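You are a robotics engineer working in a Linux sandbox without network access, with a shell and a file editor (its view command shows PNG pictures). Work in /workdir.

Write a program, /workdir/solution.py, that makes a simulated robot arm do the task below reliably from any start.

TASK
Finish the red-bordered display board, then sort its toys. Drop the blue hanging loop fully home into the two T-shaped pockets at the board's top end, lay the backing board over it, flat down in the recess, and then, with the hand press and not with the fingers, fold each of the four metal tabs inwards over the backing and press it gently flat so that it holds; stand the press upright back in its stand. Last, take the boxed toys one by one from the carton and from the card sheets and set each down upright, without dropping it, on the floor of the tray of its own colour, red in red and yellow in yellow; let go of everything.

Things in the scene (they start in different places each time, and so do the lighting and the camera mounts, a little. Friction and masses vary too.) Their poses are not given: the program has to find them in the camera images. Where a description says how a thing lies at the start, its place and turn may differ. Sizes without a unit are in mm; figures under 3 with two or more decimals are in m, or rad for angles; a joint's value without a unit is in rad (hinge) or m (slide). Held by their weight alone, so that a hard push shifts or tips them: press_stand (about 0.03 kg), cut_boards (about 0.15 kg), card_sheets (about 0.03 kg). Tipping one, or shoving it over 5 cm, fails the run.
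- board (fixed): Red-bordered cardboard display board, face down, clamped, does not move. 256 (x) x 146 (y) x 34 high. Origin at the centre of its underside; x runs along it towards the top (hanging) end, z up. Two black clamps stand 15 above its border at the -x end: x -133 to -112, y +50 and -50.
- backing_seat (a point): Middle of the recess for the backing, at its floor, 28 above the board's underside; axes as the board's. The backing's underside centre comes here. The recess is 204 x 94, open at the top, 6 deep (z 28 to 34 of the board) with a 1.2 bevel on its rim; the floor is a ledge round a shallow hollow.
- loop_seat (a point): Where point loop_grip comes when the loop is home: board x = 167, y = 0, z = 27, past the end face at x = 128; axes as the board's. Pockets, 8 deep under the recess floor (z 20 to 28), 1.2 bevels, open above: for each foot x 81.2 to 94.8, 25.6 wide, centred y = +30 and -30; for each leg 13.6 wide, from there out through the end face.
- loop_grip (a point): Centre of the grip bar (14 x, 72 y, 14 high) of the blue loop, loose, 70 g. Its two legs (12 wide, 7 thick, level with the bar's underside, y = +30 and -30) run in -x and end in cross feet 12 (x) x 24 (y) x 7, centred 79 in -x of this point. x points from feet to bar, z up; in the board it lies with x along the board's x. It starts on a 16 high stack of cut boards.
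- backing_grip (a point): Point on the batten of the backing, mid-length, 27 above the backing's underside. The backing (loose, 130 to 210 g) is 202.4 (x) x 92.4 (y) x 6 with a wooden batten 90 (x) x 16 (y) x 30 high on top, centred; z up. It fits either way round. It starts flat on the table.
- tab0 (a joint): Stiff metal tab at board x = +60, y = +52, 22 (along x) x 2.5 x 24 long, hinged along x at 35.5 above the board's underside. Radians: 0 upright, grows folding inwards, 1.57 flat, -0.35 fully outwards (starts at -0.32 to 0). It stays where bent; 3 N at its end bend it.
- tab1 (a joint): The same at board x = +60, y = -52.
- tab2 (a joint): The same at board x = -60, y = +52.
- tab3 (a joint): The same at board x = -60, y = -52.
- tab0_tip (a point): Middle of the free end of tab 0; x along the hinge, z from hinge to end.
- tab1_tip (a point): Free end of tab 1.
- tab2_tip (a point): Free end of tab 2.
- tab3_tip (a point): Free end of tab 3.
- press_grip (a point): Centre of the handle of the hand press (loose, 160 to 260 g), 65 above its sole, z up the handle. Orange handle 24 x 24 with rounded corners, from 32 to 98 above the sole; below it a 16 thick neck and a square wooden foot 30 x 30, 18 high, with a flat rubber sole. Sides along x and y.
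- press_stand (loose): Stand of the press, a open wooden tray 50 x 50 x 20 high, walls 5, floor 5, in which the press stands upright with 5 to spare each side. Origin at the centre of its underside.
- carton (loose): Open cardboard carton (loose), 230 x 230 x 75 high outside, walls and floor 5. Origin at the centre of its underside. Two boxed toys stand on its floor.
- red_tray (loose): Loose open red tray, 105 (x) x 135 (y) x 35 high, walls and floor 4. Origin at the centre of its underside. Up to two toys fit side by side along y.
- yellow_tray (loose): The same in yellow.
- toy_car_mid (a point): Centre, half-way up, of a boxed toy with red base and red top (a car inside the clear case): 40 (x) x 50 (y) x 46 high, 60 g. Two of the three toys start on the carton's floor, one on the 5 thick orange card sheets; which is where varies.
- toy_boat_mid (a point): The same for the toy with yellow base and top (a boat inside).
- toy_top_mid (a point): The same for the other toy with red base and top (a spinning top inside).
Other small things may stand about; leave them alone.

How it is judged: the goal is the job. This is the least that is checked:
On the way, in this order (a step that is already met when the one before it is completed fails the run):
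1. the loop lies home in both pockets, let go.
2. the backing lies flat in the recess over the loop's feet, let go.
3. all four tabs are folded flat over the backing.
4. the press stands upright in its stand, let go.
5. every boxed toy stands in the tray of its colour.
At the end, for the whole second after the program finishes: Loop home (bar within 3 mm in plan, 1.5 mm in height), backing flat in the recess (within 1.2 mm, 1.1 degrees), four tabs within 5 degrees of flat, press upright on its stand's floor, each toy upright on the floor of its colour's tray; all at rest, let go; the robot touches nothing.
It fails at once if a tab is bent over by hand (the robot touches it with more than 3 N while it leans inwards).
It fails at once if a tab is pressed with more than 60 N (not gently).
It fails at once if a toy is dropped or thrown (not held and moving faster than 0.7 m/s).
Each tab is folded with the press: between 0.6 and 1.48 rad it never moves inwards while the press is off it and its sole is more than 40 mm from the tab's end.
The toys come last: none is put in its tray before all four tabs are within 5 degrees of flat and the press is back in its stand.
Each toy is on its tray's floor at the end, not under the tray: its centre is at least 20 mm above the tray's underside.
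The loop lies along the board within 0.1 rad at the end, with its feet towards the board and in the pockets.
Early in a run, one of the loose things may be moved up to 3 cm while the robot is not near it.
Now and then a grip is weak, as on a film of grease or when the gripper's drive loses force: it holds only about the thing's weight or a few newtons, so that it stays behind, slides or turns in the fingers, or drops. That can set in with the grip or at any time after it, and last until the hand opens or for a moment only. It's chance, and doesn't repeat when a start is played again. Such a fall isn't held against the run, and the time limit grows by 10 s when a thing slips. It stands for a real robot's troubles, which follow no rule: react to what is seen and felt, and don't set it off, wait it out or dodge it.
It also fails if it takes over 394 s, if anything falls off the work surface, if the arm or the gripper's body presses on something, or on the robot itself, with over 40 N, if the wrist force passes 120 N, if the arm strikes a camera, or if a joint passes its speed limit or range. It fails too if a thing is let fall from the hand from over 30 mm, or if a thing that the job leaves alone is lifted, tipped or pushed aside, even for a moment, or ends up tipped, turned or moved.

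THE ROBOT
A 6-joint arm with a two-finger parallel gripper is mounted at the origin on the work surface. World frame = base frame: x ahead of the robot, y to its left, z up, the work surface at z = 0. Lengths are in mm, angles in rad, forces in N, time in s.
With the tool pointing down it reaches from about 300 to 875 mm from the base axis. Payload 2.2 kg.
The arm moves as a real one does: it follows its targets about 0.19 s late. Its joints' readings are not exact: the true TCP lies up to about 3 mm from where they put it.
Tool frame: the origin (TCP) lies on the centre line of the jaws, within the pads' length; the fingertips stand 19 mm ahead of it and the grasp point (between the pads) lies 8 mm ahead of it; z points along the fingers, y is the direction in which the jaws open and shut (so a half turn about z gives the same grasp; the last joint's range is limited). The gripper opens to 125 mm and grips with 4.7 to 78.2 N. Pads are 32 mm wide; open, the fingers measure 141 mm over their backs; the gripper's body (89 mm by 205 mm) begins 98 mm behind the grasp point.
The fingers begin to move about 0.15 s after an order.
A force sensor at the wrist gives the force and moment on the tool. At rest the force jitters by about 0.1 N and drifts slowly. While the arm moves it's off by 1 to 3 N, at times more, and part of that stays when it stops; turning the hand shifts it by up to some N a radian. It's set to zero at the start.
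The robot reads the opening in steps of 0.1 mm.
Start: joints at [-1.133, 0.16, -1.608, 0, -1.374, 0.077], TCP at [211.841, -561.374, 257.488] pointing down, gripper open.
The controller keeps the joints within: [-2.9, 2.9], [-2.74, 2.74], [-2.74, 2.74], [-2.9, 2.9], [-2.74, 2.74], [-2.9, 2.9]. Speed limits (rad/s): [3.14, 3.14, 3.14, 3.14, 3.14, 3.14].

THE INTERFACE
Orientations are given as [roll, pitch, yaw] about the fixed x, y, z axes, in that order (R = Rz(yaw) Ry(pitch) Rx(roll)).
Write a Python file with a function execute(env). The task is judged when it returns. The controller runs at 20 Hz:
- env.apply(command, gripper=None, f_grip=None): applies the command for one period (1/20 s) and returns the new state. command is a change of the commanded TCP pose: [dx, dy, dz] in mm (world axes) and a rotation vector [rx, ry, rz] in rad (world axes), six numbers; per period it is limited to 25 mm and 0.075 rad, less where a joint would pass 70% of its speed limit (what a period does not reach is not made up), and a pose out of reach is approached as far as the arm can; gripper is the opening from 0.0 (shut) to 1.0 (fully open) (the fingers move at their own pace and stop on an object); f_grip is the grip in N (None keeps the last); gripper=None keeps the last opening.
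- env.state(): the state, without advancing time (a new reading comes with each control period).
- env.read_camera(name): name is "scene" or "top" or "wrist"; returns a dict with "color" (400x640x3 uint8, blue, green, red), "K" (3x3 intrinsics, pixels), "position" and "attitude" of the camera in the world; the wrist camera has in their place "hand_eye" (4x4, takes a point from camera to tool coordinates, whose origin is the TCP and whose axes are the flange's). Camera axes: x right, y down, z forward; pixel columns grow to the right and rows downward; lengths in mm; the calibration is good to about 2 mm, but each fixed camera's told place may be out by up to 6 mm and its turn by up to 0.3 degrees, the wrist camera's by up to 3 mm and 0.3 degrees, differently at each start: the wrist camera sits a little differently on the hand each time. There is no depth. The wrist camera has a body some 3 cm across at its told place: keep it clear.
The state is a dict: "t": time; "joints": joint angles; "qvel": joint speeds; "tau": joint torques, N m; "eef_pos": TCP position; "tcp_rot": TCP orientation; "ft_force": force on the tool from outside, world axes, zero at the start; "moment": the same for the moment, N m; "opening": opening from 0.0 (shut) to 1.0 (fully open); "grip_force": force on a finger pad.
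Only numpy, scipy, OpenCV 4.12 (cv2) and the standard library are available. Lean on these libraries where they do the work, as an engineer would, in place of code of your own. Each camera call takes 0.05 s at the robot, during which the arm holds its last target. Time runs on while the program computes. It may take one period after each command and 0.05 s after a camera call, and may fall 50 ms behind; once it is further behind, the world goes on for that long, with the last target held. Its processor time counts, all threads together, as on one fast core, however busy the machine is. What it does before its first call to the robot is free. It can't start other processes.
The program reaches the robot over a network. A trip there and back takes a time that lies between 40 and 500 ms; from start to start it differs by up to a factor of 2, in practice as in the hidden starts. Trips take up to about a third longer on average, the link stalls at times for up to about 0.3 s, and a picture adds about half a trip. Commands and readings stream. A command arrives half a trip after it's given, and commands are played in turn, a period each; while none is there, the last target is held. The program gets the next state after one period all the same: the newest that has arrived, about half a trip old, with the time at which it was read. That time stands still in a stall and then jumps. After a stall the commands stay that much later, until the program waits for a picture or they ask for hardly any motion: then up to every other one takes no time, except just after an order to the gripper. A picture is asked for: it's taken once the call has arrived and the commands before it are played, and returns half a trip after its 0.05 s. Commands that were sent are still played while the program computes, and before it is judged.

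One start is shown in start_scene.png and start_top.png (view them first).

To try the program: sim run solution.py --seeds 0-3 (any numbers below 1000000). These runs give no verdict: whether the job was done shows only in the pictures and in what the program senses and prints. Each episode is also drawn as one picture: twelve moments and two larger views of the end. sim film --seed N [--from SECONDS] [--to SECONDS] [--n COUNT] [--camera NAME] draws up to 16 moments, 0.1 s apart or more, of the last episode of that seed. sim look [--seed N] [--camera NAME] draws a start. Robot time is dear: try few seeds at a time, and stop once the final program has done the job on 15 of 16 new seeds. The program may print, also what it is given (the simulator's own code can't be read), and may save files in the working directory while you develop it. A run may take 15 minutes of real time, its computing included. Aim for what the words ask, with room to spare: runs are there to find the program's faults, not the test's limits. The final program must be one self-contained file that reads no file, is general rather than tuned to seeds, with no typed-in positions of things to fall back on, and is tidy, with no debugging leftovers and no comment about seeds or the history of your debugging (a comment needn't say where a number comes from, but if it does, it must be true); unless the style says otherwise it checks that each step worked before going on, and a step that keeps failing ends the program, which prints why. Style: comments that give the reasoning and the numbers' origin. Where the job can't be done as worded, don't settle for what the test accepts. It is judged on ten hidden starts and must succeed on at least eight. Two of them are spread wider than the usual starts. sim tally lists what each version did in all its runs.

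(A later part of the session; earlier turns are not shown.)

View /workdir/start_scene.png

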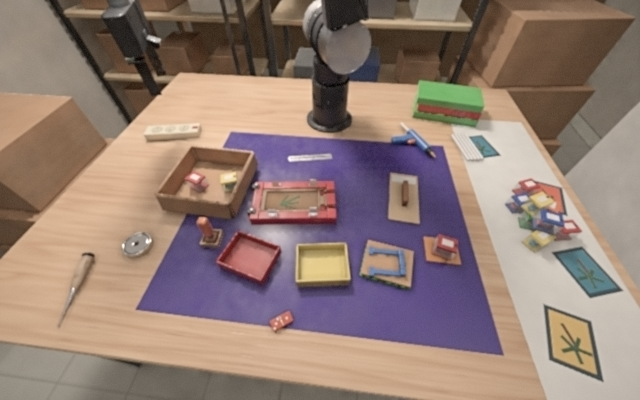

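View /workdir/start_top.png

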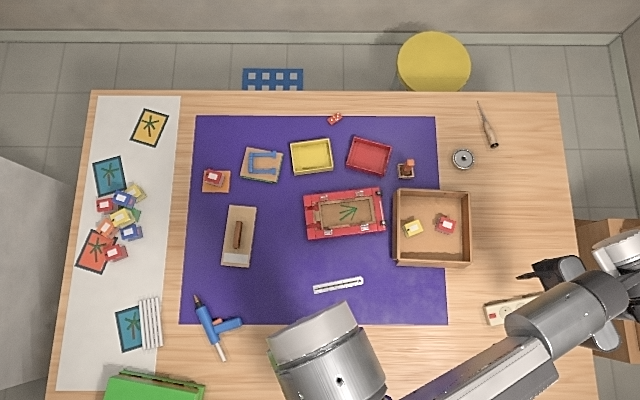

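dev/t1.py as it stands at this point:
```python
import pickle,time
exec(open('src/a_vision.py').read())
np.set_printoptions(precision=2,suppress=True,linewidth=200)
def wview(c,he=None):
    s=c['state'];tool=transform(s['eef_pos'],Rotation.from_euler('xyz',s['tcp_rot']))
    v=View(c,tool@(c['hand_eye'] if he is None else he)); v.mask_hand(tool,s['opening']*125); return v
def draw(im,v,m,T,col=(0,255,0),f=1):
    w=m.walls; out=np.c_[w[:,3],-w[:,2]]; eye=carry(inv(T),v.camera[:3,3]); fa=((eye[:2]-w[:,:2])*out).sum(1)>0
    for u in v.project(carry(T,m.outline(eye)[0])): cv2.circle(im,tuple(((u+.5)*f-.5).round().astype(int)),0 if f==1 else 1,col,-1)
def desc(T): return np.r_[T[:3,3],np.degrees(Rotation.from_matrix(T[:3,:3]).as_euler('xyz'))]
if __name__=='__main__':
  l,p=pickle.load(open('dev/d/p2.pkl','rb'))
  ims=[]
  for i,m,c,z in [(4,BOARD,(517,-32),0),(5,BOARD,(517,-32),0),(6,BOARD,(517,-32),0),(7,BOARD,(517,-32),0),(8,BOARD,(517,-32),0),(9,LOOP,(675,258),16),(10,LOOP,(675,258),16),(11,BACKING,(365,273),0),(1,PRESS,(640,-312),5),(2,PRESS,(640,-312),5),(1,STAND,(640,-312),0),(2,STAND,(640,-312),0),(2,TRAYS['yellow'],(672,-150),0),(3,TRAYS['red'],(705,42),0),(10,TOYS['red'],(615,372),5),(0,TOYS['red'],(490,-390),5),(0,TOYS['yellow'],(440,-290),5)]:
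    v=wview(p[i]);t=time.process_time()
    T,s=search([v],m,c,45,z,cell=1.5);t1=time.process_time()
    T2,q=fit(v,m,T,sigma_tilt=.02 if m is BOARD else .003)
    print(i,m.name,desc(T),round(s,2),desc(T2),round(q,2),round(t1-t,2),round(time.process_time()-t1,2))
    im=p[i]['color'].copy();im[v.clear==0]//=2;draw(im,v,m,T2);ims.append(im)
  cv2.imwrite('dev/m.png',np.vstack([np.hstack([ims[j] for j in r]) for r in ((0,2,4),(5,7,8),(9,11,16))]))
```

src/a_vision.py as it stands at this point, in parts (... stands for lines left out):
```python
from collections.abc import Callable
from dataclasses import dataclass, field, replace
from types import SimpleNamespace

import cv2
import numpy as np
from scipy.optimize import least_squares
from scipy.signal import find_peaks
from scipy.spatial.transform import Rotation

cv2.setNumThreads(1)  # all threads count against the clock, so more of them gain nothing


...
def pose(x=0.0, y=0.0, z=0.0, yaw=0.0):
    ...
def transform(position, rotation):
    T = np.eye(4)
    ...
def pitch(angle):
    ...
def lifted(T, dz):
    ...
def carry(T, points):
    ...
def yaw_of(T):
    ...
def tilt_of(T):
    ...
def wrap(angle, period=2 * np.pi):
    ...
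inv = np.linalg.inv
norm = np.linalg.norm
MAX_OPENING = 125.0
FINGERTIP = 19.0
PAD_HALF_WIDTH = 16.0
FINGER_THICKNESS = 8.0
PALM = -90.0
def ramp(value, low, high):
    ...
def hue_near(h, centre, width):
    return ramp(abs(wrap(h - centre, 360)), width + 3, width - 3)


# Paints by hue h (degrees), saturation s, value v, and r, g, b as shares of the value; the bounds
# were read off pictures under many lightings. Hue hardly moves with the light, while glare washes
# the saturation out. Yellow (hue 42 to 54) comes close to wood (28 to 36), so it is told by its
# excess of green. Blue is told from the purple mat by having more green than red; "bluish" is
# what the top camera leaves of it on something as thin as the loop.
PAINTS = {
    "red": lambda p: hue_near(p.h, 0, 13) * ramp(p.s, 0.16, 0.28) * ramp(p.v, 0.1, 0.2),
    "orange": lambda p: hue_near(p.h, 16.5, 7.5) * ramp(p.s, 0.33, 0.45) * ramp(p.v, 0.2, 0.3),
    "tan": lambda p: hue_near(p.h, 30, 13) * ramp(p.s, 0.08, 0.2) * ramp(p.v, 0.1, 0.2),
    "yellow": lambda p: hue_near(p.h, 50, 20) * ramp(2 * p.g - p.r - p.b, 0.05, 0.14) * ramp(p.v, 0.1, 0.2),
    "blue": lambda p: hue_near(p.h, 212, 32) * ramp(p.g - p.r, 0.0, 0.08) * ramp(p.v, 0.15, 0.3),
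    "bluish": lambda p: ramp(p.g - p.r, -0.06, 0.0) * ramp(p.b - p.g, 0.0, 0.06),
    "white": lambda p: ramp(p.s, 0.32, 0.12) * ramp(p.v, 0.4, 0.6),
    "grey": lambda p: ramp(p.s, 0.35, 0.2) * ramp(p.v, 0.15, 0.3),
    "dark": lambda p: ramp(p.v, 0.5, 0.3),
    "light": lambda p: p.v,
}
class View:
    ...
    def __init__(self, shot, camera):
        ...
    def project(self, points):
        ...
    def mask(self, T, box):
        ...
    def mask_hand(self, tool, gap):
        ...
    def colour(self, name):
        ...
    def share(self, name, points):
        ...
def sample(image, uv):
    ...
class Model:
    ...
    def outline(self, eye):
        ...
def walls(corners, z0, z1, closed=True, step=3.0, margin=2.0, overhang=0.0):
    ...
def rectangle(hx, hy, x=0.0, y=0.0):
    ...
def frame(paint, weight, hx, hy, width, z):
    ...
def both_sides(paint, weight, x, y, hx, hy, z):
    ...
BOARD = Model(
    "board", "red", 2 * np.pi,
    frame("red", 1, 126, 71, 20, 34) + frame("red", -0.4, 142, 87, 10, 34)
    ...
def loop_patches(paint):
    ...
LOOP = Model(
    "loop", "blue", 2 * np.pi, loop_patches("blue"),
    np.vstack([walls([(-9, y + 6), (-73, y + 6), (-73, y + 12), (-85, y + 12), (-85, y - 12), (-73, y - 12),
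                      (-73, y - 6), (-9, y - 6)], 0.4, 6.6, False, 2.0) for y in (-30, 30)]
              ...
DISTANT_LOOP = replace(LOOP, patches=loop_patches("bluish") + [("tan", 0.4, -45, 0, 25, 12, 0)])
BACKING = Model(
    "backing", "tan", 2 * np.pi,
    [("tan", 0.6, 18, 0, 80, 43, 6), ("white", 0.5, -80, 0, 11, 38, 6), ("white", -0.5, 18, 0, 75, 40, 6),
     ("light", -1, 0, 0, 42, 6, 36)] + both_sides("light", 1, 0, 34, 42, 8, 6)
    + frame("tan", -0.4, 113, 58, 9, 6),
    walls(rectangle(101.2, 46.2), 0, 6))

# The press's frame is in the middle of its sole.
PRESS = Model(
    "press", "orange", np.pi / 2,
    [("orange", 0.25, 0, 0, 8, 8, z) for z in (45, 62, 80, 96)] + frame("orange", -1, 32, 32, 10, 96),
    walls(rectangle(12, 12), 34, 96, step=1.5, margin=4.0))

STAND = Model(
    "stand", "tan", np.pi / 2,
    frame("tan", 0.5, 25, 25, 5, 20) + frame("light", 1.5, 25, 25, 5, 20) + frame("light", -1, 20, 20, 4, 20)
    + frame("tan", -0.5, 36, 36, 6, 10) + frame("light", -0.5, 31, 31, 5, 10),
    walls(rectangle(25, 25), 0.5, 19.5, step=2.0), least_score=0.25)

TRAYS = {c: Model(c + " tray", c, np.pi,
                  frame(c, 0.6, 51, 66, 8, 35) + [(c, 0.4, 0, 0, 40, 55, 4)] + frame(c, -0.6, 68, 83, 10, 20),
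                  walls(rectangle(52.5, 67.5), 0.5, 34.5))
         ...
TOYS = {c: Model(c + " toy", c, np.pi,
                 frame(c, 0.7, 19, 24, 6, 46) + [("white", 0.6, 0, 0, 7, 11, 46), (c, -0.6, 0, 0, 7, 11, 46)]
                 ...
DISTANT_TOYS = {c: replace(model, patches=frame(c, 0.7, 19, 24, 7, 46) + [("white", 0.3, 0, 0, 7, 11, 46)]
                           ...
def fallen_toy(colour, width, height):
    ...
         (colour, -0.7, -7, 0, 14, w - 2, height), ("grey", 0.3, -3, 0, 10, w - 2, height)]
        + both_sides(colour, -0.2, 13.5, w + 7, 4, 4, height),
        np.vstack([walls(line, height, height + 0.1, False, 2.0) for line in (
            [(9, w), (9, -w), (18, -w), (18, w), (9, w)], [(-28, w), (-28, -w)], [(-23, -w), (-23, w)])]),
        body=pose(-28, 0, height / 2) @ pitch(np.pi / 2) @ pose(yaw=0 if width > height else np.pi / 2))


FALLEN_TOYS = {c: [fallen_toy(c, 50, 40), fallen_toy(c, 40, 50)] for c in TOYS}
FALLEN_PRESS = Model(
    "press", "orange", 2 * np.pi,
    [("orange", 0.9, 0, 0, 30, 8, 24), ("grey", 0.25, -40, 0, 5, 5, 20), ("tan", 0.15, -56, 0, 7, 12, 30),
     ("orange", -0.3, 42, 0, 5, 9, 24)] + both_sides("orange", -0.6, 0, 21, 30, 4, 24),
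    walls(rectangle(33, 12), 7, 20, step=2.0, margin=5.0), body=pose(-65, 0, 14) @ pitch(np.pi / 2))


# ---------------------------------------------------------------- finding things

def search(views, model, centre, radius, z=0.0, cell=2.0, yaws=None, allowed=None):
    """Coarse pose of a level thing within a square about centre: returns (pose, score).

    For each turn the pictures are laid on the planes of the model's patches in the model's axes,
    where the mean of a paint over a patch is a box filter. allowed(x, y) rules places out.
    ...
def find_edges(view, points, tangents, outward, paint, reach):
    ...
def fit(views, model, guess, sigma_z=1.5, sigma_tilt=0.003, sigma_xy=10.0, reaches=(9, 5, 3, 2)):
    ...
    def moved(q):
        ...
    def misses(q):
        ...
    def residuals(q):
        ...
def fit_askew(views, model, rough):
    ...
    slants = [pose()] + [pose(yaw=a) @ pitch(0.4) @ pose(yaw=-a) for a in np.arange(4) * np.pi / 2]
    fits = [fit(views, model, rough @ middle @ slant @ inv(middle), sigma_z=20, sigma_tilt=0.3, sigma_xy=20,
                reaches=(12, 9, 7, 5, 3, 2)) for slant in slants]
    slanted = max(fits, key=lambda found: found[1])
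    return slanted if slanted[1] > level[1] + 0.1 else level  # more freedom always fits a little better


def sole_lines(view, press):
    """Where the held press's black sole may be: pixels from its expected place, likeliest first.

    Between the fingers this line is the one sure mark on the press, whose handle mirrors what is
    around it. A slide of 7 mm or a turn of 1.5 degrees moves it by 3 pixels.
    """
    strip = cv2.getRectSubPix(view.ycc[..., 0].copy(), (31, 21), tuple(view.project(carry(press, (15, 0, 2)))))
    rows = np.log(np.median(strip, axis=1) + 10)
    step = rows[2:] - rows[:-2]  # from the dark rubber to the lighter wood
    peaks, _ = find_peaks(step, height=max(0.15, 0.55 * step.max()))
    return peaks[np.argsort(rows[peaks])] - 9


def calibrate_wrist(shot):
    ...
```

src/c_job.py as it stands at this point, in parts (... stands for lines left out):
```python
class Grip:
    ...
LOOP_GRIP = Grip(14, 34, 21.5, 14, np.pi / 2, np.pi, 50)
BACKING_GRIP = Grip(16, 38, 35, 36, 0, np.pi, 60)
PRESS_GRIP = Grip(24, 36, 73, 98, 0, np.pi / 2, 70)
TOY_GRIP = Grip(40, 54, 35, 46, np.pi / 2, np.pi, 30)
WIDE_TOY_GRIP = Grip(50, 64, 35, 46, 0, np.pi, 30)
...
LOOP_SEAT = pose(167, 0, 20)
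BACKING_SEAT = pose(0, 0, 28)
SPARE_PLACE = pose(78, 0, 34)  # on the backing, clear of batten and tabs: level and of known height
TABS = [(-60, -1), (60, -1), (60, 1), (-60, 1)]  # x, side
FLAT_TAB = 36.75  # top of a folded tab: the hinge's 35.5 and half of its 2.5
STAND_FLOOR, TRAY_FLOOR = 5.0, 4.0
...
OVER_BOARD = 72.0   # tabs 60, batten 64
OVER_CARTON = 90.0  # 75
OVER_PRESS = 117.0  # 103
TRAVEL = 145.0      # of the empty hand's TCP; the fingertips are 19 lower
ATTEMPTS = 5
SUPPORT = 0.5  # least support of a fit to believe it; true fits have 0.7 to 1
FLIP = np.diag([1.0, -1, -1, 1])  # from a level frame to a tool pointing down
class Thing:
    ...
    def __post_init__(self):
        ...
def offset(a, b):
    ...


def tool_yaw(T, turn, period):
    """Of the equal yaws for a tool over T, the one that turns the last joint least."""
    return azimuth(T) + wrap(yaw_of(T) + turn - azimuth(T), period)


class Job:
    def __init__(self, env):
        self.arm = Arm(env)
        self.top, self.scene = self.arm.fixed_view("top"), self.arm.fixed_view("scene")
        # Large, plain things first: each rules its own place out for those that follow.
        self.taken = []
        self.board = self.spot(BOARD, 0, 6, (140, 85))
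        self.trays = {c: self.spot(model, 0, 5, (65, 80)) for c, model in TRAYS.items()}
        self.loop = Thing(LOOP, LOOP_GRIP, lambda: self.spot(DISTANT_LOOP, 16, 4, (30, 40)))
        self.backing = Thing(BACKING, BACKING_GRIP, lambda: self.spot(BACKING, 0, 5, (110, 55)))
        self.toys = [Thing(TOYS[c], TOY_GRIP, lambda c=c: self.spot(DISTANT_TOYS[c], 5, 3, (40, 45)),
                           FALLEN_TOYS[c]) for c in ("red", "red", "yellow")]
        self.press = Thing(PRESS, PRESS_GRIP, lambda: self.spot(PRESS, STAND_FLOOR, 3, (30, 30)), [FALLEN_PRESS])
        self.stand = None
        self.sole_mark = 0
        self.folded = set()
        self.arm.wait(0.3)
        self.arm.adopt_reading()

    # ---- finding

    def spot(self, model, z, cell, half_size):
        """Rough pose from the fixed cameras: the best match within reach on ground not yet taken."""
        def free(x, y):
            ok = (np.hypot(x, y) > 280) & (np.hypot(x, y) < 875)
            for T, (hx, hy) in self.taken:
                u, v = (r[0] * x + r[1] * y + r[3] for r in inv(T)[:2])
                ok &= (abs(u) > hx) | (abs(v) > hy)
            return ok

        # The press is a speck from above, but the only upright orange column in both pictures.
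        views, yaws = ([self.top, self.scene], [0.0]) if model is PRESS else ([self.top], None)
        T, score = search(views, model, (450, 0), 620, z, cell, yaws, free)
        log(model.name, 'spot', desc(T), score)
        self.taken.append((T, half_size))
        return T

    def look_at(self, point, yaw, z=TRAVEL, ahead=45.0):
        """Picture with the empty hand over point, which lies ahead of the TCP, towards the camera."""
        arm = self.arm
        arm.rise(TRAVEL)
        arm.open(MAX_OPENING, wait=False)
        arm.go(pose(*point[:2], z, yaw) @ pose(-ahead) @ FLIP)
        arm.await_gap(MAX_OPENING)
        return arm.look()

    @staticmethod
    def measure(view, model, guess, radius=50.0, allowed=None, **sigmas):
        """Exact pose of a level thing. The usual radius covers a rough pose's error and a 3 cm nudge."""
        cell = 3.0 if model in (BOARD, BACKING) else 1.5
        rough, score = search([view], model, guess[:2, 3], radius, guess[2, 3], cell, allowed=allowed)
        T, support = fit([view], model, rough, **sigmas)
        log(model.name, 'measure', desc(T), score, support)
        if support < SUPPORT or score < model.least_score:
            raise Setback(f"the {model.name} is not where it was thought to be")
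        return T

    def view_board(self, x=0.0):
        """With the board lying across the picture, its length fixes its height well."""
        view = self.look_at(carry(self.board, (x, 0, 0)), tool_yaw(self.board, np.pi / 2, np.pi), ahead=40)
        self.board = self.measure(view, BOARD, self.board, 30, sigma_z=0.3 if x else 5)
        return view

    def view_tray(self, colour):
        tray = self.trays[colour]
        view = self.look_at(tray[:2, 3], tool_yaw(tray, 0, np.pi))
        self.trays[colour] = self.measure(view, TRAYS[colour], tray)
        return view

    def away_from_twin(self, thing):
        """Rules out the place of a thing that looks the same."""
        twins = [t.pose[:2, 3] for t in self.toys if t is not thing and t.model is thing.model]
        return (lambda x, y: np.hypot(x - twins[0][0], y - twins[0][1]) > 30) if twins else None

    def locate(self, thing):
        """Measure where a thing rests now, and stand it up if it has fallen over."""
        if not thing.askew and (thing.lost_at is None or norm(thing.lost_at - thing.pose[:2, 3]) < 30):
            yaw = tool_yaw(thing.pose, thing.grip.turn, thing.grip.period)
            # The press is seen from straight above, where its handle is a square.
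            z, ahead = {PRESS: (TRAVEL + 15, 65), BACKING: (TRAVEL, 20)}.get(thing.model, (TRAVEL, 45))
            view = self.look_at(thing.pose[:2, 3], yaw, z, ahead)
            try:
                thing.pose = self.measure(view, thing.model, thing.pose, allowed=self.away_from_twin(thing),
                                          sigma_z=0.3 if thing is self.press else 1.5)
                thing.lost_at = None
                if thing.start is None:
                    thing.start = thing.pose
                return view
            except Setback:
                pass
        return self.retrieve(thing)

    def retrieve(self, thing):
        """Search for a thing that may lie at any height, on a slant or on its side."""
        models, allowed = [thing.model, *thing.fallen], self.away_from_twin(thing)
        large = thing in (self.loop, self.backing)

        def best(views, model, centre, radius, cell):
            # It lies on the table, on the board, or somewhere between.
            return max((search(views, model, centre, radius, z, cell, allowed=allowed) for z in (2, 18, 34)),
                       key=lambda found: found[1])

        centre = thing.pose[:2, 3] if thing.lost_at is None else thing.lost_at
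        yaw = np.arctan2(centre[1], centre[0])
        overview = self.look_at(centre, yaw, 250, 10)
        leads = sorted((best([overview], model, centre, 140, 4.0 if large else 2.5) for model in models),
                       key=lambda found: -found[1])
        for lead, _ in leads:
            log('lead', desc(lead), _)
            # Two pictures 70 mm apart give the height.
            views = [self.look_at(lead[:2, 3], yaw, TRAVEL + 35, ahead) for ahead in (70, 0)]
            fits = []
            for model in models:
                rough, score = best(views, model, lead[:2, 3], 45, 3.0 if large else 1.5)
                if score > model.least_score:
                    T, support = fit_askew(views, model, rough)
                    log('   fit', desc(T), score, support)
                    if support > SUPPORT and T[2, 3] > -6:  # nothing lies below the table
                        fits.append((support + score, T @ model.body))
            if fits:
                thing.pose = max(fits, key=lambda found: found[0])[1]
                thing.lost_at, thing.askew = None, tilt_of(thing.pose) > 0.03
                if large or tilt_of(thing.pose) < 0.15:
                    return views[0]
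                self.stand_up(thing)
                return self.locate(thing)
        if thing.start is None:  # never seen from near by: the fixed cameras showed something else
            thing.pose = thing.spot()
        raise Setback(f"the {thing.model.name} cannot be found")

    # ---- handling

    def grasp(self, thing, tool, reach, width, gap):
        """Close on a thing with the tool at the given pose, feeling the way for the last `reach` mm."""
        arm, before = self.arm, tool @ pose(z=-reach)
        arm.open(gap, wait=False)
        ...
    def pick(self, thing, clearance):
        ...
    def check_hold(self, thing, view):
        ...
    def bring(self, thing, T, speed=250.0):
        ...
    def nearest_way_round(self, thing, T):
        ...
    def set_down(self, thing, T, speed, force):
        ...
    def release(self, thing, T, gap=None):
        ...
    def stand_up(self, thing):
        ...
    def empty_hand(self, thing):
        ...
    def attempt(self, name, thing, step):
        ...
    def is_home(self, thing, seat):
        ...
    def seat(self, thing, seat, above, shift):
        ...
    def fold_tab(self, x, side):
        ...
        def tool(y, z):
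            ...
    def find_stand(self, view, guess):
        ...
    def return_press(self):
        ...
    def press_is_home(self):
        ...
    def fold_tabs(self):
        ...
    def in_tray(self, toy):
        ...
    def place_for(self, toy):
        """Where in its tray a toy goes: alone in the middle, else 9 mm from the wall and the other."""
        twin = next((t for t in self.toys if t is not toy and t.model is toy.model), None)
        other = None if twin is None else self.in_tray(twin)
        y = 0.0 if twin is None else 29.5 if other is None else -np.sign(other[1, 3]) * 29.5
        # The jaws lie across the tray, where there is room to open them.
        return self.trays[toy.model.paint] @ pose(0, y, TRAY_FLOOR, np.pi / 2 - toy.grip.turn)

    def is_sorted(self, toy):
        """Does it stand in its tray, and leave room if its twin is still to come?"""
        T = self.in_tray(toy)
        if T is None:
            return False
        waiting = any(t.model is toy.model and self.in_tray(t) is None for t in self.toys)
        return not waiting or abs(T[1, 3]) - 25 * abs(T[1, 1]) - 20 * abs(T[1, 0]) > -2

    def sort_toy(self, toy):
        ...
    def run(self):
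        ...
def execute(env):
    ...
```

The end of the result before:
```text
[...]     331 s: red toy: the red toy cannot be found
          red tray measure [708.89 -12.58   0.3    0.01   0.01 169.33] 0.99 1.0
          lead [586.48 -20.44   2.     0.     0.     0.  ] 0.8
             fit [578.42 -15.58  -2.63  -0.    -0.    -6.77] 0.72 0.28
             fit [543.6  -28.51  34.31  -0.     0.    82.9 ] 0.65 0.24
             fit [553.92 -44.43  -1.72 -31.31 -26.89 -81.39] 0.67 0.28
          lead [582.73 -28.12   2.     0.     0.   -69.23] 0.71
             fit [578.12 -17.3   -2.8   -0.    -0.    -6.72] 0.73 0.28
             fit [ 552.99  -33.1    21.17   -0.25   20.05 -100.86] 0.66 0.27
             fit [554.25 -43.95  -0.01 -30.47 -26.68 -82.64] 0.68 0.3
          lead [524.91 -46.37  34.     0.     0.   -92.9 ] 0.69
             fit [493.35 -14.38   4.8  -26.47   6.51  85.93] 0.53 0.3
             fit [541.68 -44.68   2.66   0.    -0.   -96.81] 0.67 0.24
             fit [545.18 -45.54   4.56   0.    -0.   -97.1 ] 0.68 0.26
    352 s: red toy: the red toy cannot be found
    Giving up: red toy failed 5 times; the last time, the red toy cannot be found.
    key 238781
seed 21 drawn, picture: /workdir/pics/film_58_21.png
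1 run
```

```bash
cd /workdir; cp dev/d/run_238781.pkl dev/d/drop21.pkl; python3 - <<'E'
import pickle,cv2,numpy as np
l,p=pickle.load(open('dev/d/drop21.pkl','rb'))
ims=[]
for i,c in enumerate(p):
  t=c['state']['t']
  if 114<t<147 or 267<t<279: m=c['color'].copy();cv2.putText(m,f"{i} t={t:.0f}",(5,392),0,.8,(255,255,255),2);ims.append(m)
ims+=[0*ims[0]]*(-len(ims)%3)
cv2.imwrite('dev/m.png',np.vstack([np.hstack(ims[i:i+3]) for i in range(0,len(ims),3)]))
E
```

View /workdir/dev/m.png

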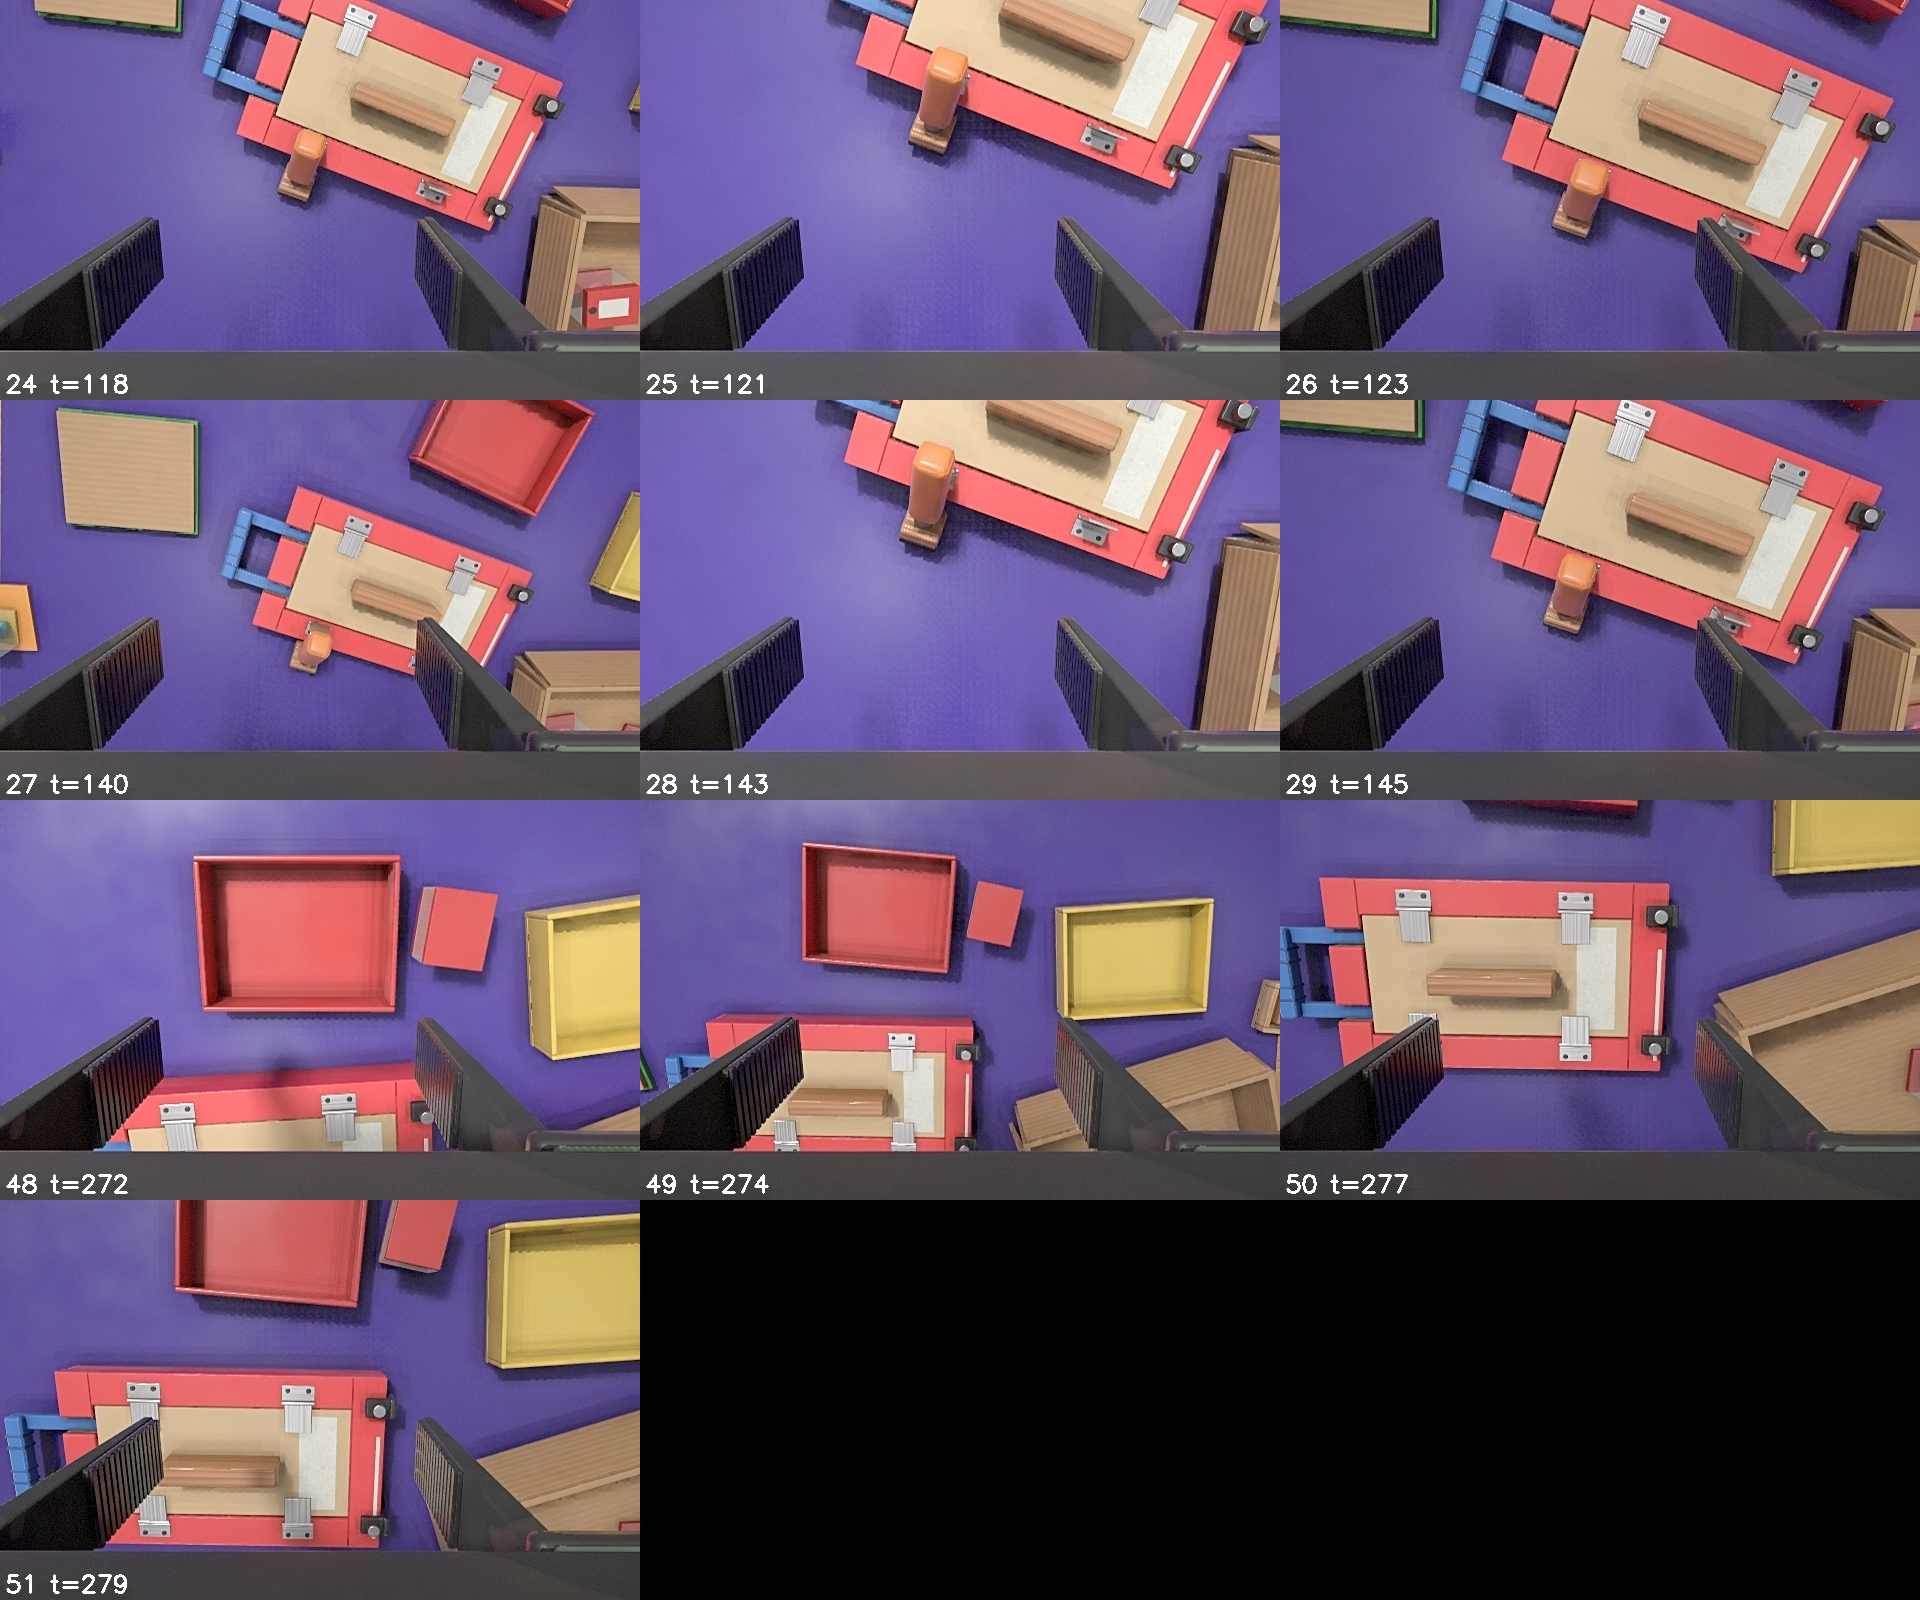

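```bash
cd /workdir; python3 - <<'E'
s=open('src/a_vision.py').read()
a=s.index("FALLEN_TOYS = ");b=s.index("# ---------------------------------------------------------------- finding things")
s=s[:a]+'''def upturned_toy(colour):
    """A toy on its lid shows a plain base. Its body frame is that of a toy on its side, so that
    "standing it up" is the first of the two quarter turns it needs."""
    return Model(colour + " toy", colour, np.pi,
                 [(colour, 1, 0, 0, 18, 23, 46)] + frame(colour, -0.6, 31, 36, 6, 46),
                 walls(rectangle(20, 25), 41, 46, step=2.0),
                 body=pose(0, -25, 25, np.pi / 2) @ pitch(np.pi / 2) @ pose(yaw=np.pi / 2))


FALLEN_TOYS = {c: [fallen_toy(c, 50, 40), fallen_toy(c, 40, 50), upturned_toy(c)] for c in TOYS}


'''+s[b:]
s=s.replace('''def sole_lines''','''def search_press(views, centre, radius):
    """Pose of the press however it lies, to some 3 mm and 10 degrees: returns (pose, score).

    Seen from anywhere, its handle is an orange capsule: a 42 mm line grown by 13 mm. The grey neck
    and the wooden foot tell its ends apart, as does the table, which the foot cannot be under.
    """
    turns = np.linspace(0, 2 * np.pi, 20, endpoint=False)
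    circle = np.c_[np.cos(turns), np.sin(turns)]

    def score(q):
        middle, axis = q[:3].T, np.c_[np.sin(q[3]) * np.cos(q[4]), np.sin(q[3]) * np.sin(q[4]), np.cos(q[3])]
        total = 0.02 * np.minimum(middle[:, 2] - 65 * axis[:, 2] - 12 * np.sin(q[3]) + 3, 0)
        for view in views:
            top, bottom, neck, foot = (view.project(middle + d * axis)[:, None] for d in (21, -21, -40, -56))
            size = view.K[0, 0] / carry(inv(view.camera), middle)[:, 2, None, None]  # pixels per mm
            along = (top - bottom) / np.maximum(norm(top - bottom, axis=2, keepdims=True), 1e-6)
            spine = bottom + (top - bottom) * ramp((along * circle).sum(2, keepdims=True) + 0.9, 0, 1.8)
            orange = view.colour("orange")
            inside = sample(orange, spine + 10 * size * circle) + sample(orange, spine + 4 * size * circle)
            outside = sample(orange, spine + 17 * size * circle)
            ends = sample(view.colour("grey"), neck) + sample(np.maximum(view.colour("tan"), orange), foot)
            total += (inside.mean(1) / 2 - 0.8 * outside.mean(1) + 0.08 * ends[:, 0]) / len(views)
        return total

    bounds = [(c - radius, c + radius) for c in centre] + [(10, 105), (0, 1.8), (-4, 4)]
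    best = differential_evolution(lambda q: -score(q), bounds, strategy="rand1bin", popsize=40, maxiter=120, tol=0,
                                  mutation=(0.3, 0.7), recombination=0.9, seed=0, polish=False,
                                  vectorized=True, updating="deferred")
    x, y, z, tilt, heading = best.x
    return pose(x, y, z, heading) @ pitch(tilt) @ pose(z=-65), -best.fun


def sole_lines''').replace("import least_squares","import differential_evolution, least_squares")
s=s.replace("sample(np.maximum(view.colour(\"tan\"), orange), foot)","sample(view.colour(\"tan\"), foot)")
open('src/a_vision.py','w').write(s)
E
cat > dev/t12.py <<'E'
__name__='x'
exec(open('dev/t1.py').read())
ims=[]
def test(p,ii,c,r):
    he=calibrate_wrist(p[0]);vs=[wview(p[i],he) for i in ii];t=time.process_time()
    T,s=search_press(vs,c,r);print(ii,carry(T,(0,0,65)),T[:3,3],T[:3,2],round(s,2),round(time.process_time()-t,2))
    for i,v in zip(ii,vs):
        m=p[i]['color'].copy();a,b,c_=v.project(carry(T,[(0,0,0),(0,0,32),(0,0,98)])).astype(int);cv2.line(m,a,b,(255,255,255));cv2.line(m,b,c_,(0,255,0))
        ims.append(cv2.resize(np.hstack([cv2.getRectSubPix(x,(120,120),tuple(b.astype(float))) for x in (m,cv2.cvtColor((v.colour('orange')*255).astype(np.uint8),8))]),None,fx=2,fy=2))
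l,p=pickle.load(open('dev/d/drop21.pkl','rb'))
test(p,[24],(460,119),120);test(p,[25,26],(467,120),45);test(p,[28,29],(467,120),45)
ii=[i for i,c in enumerate(p) if 170<c['state']['t']<186];print(ii);test(p,ii[:1],(545,130),120);test(p,ii[1:3],(590,150),45)
l,p=pickle.load(open('dev/d/p2.pkl','rb'));p.insert(0,dict(p[0],color=cv2.imread('dev/d/wl_0.png')));test(p,[2],(600,-280),120);test(p,[2,3],(640,-312),45)
ims+=[0*ims[0]]*(-len(ims)%4)
cv2.imwrite('dev/m.png',np.vstack([np.hstack(ims[i:i+4]) for i in range(0,len(ims),4)]))
E
python3 dev/t12.py
```

View /workdir/dev/m.png

```text
[24] [487.94 118.33 101.92] [487.38 117.76  36.92] [0.01 0.01 1.  ] 0.91 0.23
[25, 26] [484.6  117.93  68.47] [477.95 123.22   4.03] [ 0.1  -0.08  0.99] 0.83 0.31
[28, 29] [484.51 120.2   71.69] [478.17 121.13   7.01] [ 0.1  -0.01  1.  ] 0.81 0.26
[33, 34, 35]
[33] [595.15 151.84  80.29] [535.5  144.01  55.67] [0.92 0.12 0.38] 1.06 0.26
[34, 35] [594.67 154.23  58.77] [530.65 143.15  56.91] [0.98 0.17 0.03] 1.04 0.27
[2] [ 641.2  -319.38  103.33] [ 616.91 -316.96   43.09] [ 0.37 -0.04  0.93] 0.9 0.23
[2, 3] [ 636.87 -316.78   76.96] [ 634.61 -305.32   13.02] [ 0.03 -0.18  0.98] 0.81 0.33
```

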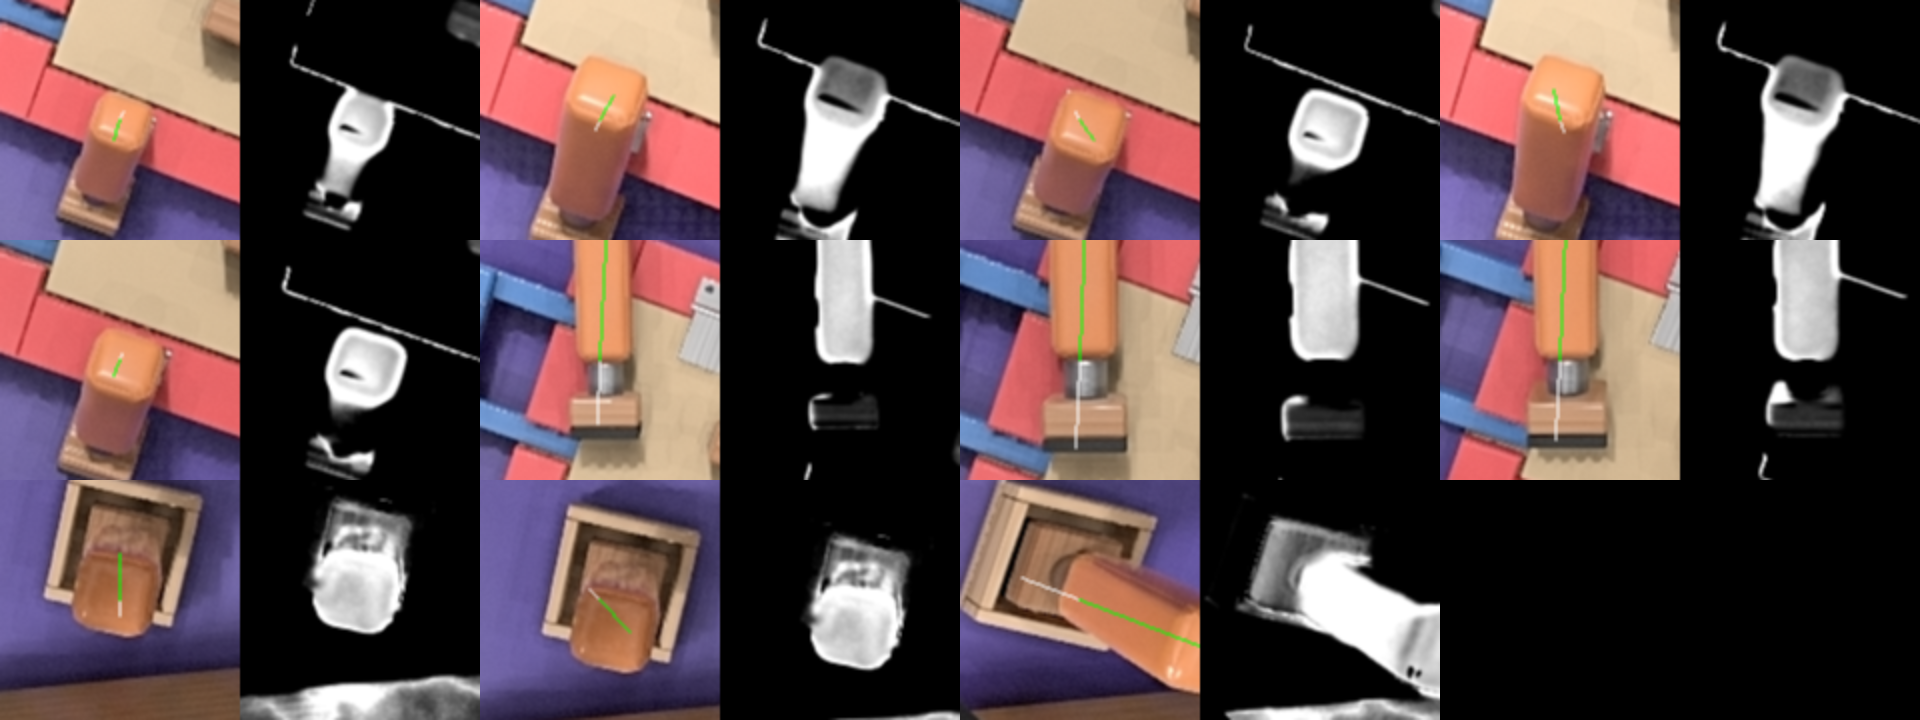

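```bash
cd /workdir; python3 - <<'E'
s=open('src/a_vision.py').read()
s=s.replace('''    "tan": lambda''','''    "handle": lambda p: (ramp(p.r - p.g, 0.24, 0.31) * hue_near(p.h, 8, 21) * ramp(p.v, 0.2, 0.3)
                         * np.maximum(ramp(p.g - p.b, 0.02, 0.1), ramp(p.r - p.g, 0.5, 0.43))),
    "tan": lambda''')
s=s.replace('orange = view.colour("orange")','orange = view.colour("handle")')
open('src/a_vision.py','w').write(s)
E
sed -i "s/v.colour('orange')/v.colour('handle')/" dev/t12.py; python3 dev/t12.py
```

View /workdir/dev/m.png

```text
[24] [474.02 118.58  61.84] [511.43 114.65   8.83] [-0.58  0.06  0.82] 1.06 0.22
[25, 26] [476.8  118.29  72.75] [512.34 115.77  18.39] [-0.55  0.04  0.84] 0.93 0.28
[28, 29] [478.04 118.32  75.52] [510.85 115.53  19.47] [-0.5   0.04  0.86] 0.93 0.31
[33, 34, 35]
[33] [595.18 151.87  80.43] [536.24 140.66  55.43] [0.91 0.17 0.38] 1.16 0.21
[34, 35] [594.81 153.7   57.33] [531.25 140.15  58.66] [ 0.98  0.21 -0.02] 1.16 0.33
[2] [ 635.56 -316.04   81.84] [ 632.69 -310.33   17.15] [ 0.04 -0.09  1.  ] 1.01 0.27
[2, 3] [ 637.32 -315.87   78.42] [ 634.73 -306.39   14.16] [ 0.04 -0.15  0.99] 0.92 0.31
```

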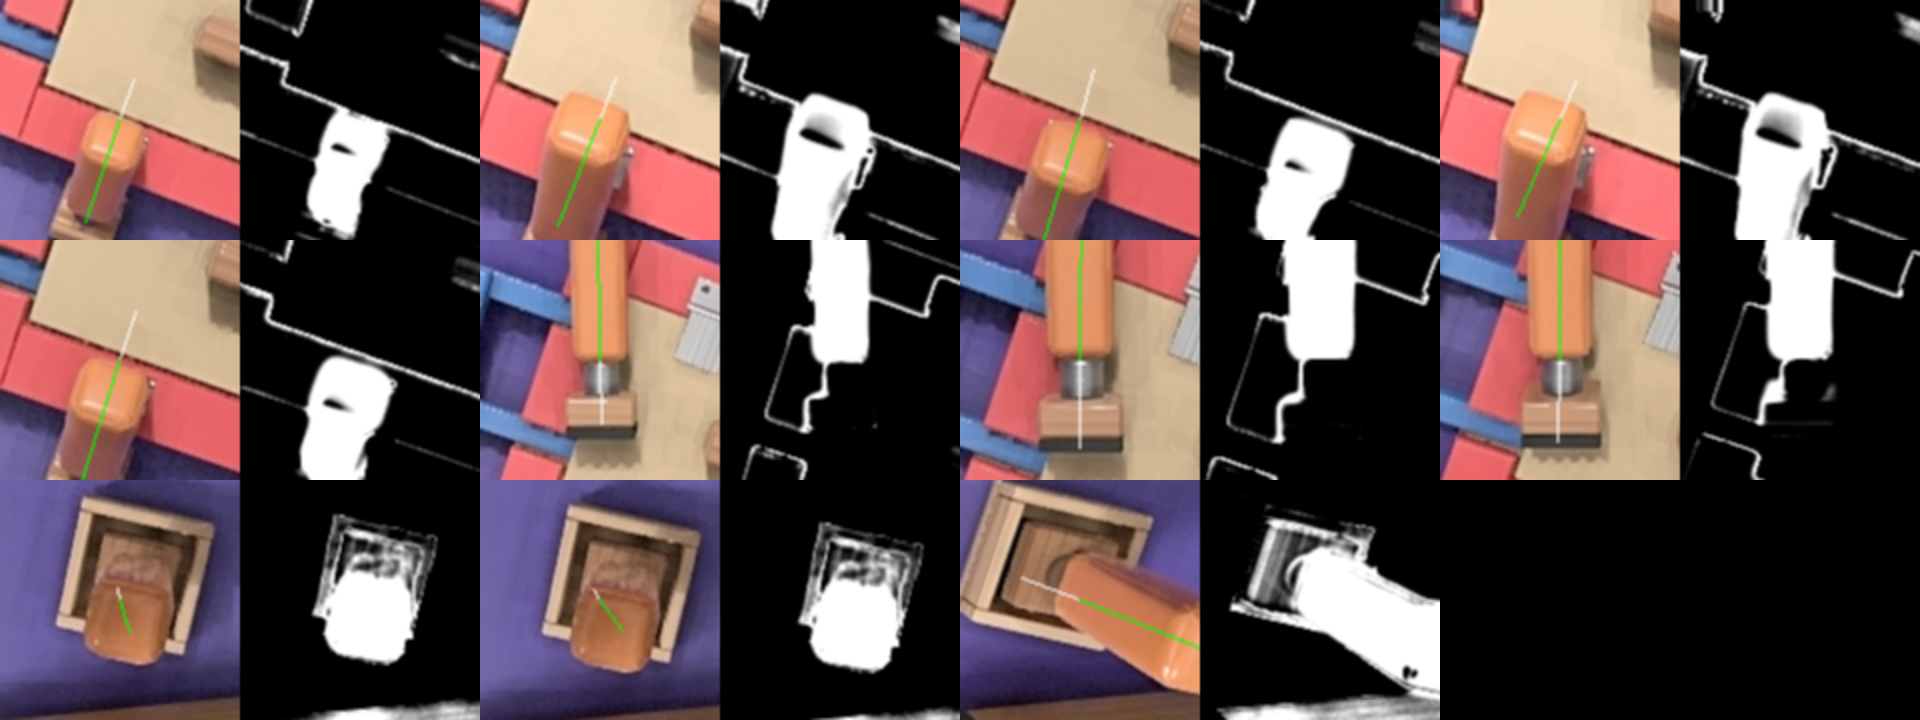

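```bash
cd /workdir; python3 - <<'E'
s=open('src/a_vision.py').read()
s=s.replace("(21, -21, -40, -56)","(22, -22, -40, -56)").replace("spine + 10 * size","spine + 11.5 * size").replace("spine + 17 * size","spine + 18 * size").replace("a 42 mm line grown by 13 mm","a 44 mm line grown by 14 mm")
a=s.index("PRESS = Model(");b=s.index("STAND = Model(")
s=s[:a]+'''PRESS = Model(
    "press", "handle", np.pi / 2,
    [("handle", 0.7, 0, 0, 10, 10, 96), ("handle", 0.3, 0, 0, 8, 8, 70)] + frame("handle", -0.7, 21, 21, 5, 96),
    walls(rectangle(12, 12), 34, 96, step=1.5, margin=4.0))
DISTANT_PRESS = replace(PRESS, patches=[("orange", 0.25, 0, 0, 8, 8, z) for z in (45, 62, 80, 96)]
                        + frame("orange", -1, 32, 32, 10, 96))

'''+s[b:]
open('src/a_vision.py','w').write(s)
s=open('src/c_job.py').read()
s=s.replace("self.spot(PRESS, STAND_FLOOR, 3, (30, 30)), [FALLEN_PRESS])","self.spot(DISTANT_PRESS, STAND_FLOOR, 3, (30, 30)))").replace("if model is PRESS else ([self.top]","if model is DISTANT_PRESS else ([self.top]")
s=s.replace("def look_at(self, point, yaw, z=TRAVEL, ahead=45.0):","def look_at(self, point, yaw, z=TRAVEL, ahead=45.0, aside=0.0):").replace("@ pose(-ahead) @","@ pose(-ahead, aside) @")
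a=s.index("    def away_from_twin");b=s.index("    # ---- handling")
s=s[:a]+'''    def twins(self, thing):
        return [toy for toy in self.toys if toy is not thing and toy.model is thing.model]

    def locate(self, thing):
        """Measure where a thing rests now, and stand it up first if it has fallen over."""
        for _ in range(4):  # a toy on its lid takes two turns
            if not thing.askew and (thing.lost_at is None or norm(thing.lost_at - thing.pose[:2, 3]) < 30):
                # The press is seen from straight above, where its handle is a square.
                z, ahead = {PRESS: (TRAVEL + 20, 65), BACKING: (TRAVEL, 20)}.get(thing.model, (TRAVEL, 45))
                view = self.look_at(thing.pose[:2, 3], tool_yaw(thing.pose, thing.grip.turn, thing.grip.period),
                                    z, ahead)
                try:
                    thing.pose = self.measure(view, thing.model, thing.pose,
                                              allowed=away_from([t.pose for t in self.twins(thing)]),
                                              sigma_z=0.3 if thing is self.press else 1.5)
                    thing.lost_at = None
                    if thing.start is None:
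                        thing.start = thing.pose
                    return view
                except Setback:
                    pass
            self.retrieve(thing)
            if thing in (self.loop, self.backing):  # these lie nearly flat, and are gripped as they lie
                return None
            if tilt_of(thing.pose) > 0.2:
                self.stand_up(thing)
            else:
                x, y, z = carry(thing.pose, (0, 0, thing.grip.top)) - [0, 0, thing.grip.top]
                if thing is self.press:  # its height is rough: it stands on the board or near the table
                    z = 34 if z > 20 else 2
                thing.pose, thing.askew = pose(x, y, z, yaw_of(thing.pose)), False
        raise Setback(f"the {thing.model.name} cannot be made out")

    def retrieve(self, thing):
        """Search for a thing that may lie at any height, on a slant or on its side."""
        centre = thing.pose[:2, 3] if thing.lost_at is None else thing.lost_at
        yaw = np.arctan2(centre[1], centre[0])
        overview = self.look_at(centre, yaw, 260, 15)
        models, cell = [thing.model, *thing.fallen], 1.5 if thing in self.toys else 3.0
        known = [t.pose for t in self.twins(thing)]

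        def best(views, model, centre, radius, cell, avoid):
            # It lies on the table, on the board, or somewhere between.
            return max((search(views, model, centre, radius, z, cell, allowed=away_from(avoid)) for z in (2, 18, 34)),
                       key=lambda found: found[1])

        if thing is self.press:
            leads = [carry(search_press([overview], centre, 130)[0], (0, 0, 65))]
        else:  # the board and the trays have the toys' colours, so several matches are tried
            found = []
            for model in models:
                avoid = list(known)
                for _ in range(3 if thing in self.toys else 1):
                    rough, score = best([overview], model, centre, 160, cell + 1, avoid)
                    avoid.append(rough)
                    found.append((score + fit([overview], model, rough, sigma_z=15)[1], rough[:3, 3]))
            leads = [point for _, point in sorted(found, key=lambda lead: -lead[0])[:2]]
        for lead in leads:
            log('lead', lead)
            # Pictures from well apart give height and slant.
            views = [self.look_at(lead, yaw, TRAVEL + 45, ahead, aside)
                     for ahead, aside in ((50, 75), (-20, 0), (50, -75))]
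            fits = []
            if thing is self.press:
                T, score = search_press(views, lead[:2], 45)
                log('   press', desc(T), T[:3, 2], score)
                fits = [(score, T)] if score > 0.6 else []
            else:
                for model in models:
                    rough, score = best(views, model, lead, 45, cell, known)
                    if score > model.least_score:
                        T, support = fit_askew(views, model, rough)
                        log('   fit', models.index(model), desc(T), score, support)
                        if support > SUPPORT and T[2, 3] > -6:  # nothing lies below the table
                            fits.append((support + score, T @ model.body))
            if fits:
                thing.pose = max(fits, key=lambda found: found[0])[1]
                thing.lost_at, thing.askew = None, tilt_of(thing.pose) > 0.03
                return
        if thing.start is None:  # never seen from near by: the fixed cameras showed something else
            thing.pose = thing.spot()
        raise Setback(f"the {thing.model.name} cannot be found")

'''+s[b:]
s=s.replace('''class Job:''','''def away_from(poses):
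    """For search(): rules out the places of the given poses."""
    return lambda x, y: np.all([np.hypot(x - T[0, 3], y - T[1, 3]) > 30 for T in poses] + [np.isfinite(x)], 0)


class Job:''')
s=s.replace('''        twin = next((t for t in self.toys if t is not toy and t.model is toy.model), None)
''','''        twin = next(iter(self.twins(toy)), None)
''').replace("waiting = any(t.model is toy.model and self.in_tray(t) is None for t in self.toys)","waiting = any(self.in_tray(twin) is None for twin in self.twins(toy))")
open('src/c_job.py','w').write(s)
E
sed -i 's/(PRESS,5/(DISTANT_PRESS,5/g; s/m is PRESS/m is DISTANT_PRESS/g' dev/t6.py
cat > dev/t13.py <<'E'
__name__='x'
exec(open('dev/t1.py').read())
import glob
for f in glob.glob('dev/d/run_*.pkl'):
    l,p=pickle.load(open(f,'rb'));he=calibrate_wrist(p[0])
    for c in p[3:]:
        s=c['state']
        if abs(s['eef_pos'][2]-162)<4 and s['opening']>.9:
            v=wview(c,he);tool=v.camera@inv(he);g=carry(tool,(65,0,0));z=5 if g[1]<-150 else 34
            T,sc=search([v],PRESS,g[:2]+[20,20],50,z,1.5);T,q=fit([v],PRESS,T,sigma_z=.3);print(f,round(s['t']),desc(T),round(sc,2),round(q,2))
E
python3 dev/t13.py; python3 dev/t12.py
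```

```text
dev/d/run_218371.pkl 61 [ 608.13 -375.5     4.99   -0.      0.     71.32] 0.98 0.94
dev/d/run_218371.pkl 126 [ 607.71 -376.46    5.     -0.      0.     72.45] 0.99 0.83
dev/d/run_238781.pkl 76 [ 566.89 -401.63    4.99    0.      0.     74.41] 0.99 0.94
dev/d/run_238781.pkl 169 [574.88 138.29  34.     0.    -0.    13.52] 0.87 0.36
dev/d/run_238781.pkl 199 [542.82 128.75  33.99  -0.    -0.    82.94] 0.95 0.92
dev/d/run_238781.pkl 244 [ 566.56 -402.66    4.99   -0.     -0.     77.9 ] 1.0 0.92
dev/d/run_231401.pkl 65 [ 651.66 -287.51    5.     -0.     -0.     82.3 ] 1.0 0.75
dev/d/run_231401.pkl 102 [524.38  40.2   34.01   0.01   0.    -0.09] 1.0 0.89
dev/d/run_231401.pkl 170 [ 651.24 -287.14    4.99   -0.     -0.     84.08] 1.0 0.98
dev/d/run_206942.pkl 72 [ 622.21 -276.24    5.     -0.      0.     19.34] 0.92 0.78
dev/d/run_206942.pkl 144 [ 623.03 -275.84    5.01    0.     -0.     87.88] 0.93 0.8
[24] [478.68 117.7   91.18] [502.13 116.83  30.57] [-0.36  0.01  0.93] 1.0 0.22
[25, 26] [474.93 119.21  58.31] [428.67 123.85  12.89] [ 0.71 -0.07  0.7 ] 0.93 0.34
[28, 29] [471.89 117.84  66.29] [426.72 119.54  19.57] [ 0.69 -0.03  0.72] 0.97 0.32
[33, 34, 35]
[33] [594.19 154.46  45.29] [533.43 143.06  25.19] [0.93 0.18 0.31] 1.15 0.24
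[34, 35] [593.88 154.19  50.89] [532.98 139.74  33.36] [0.94 0.22 0.27] 1.14 0.28
[2] [ 529.1  -239.54   62.1 ] [ 524.94 -216.95    1.29] [ 0.06 -0.35  0.94] 1.02 0.27
[2, 3] [ 637.27 -316.9    77.69] [ 634.59 -309.44   13.18] [ 0.04 -0.11  0.99] 0.9 0.27
```

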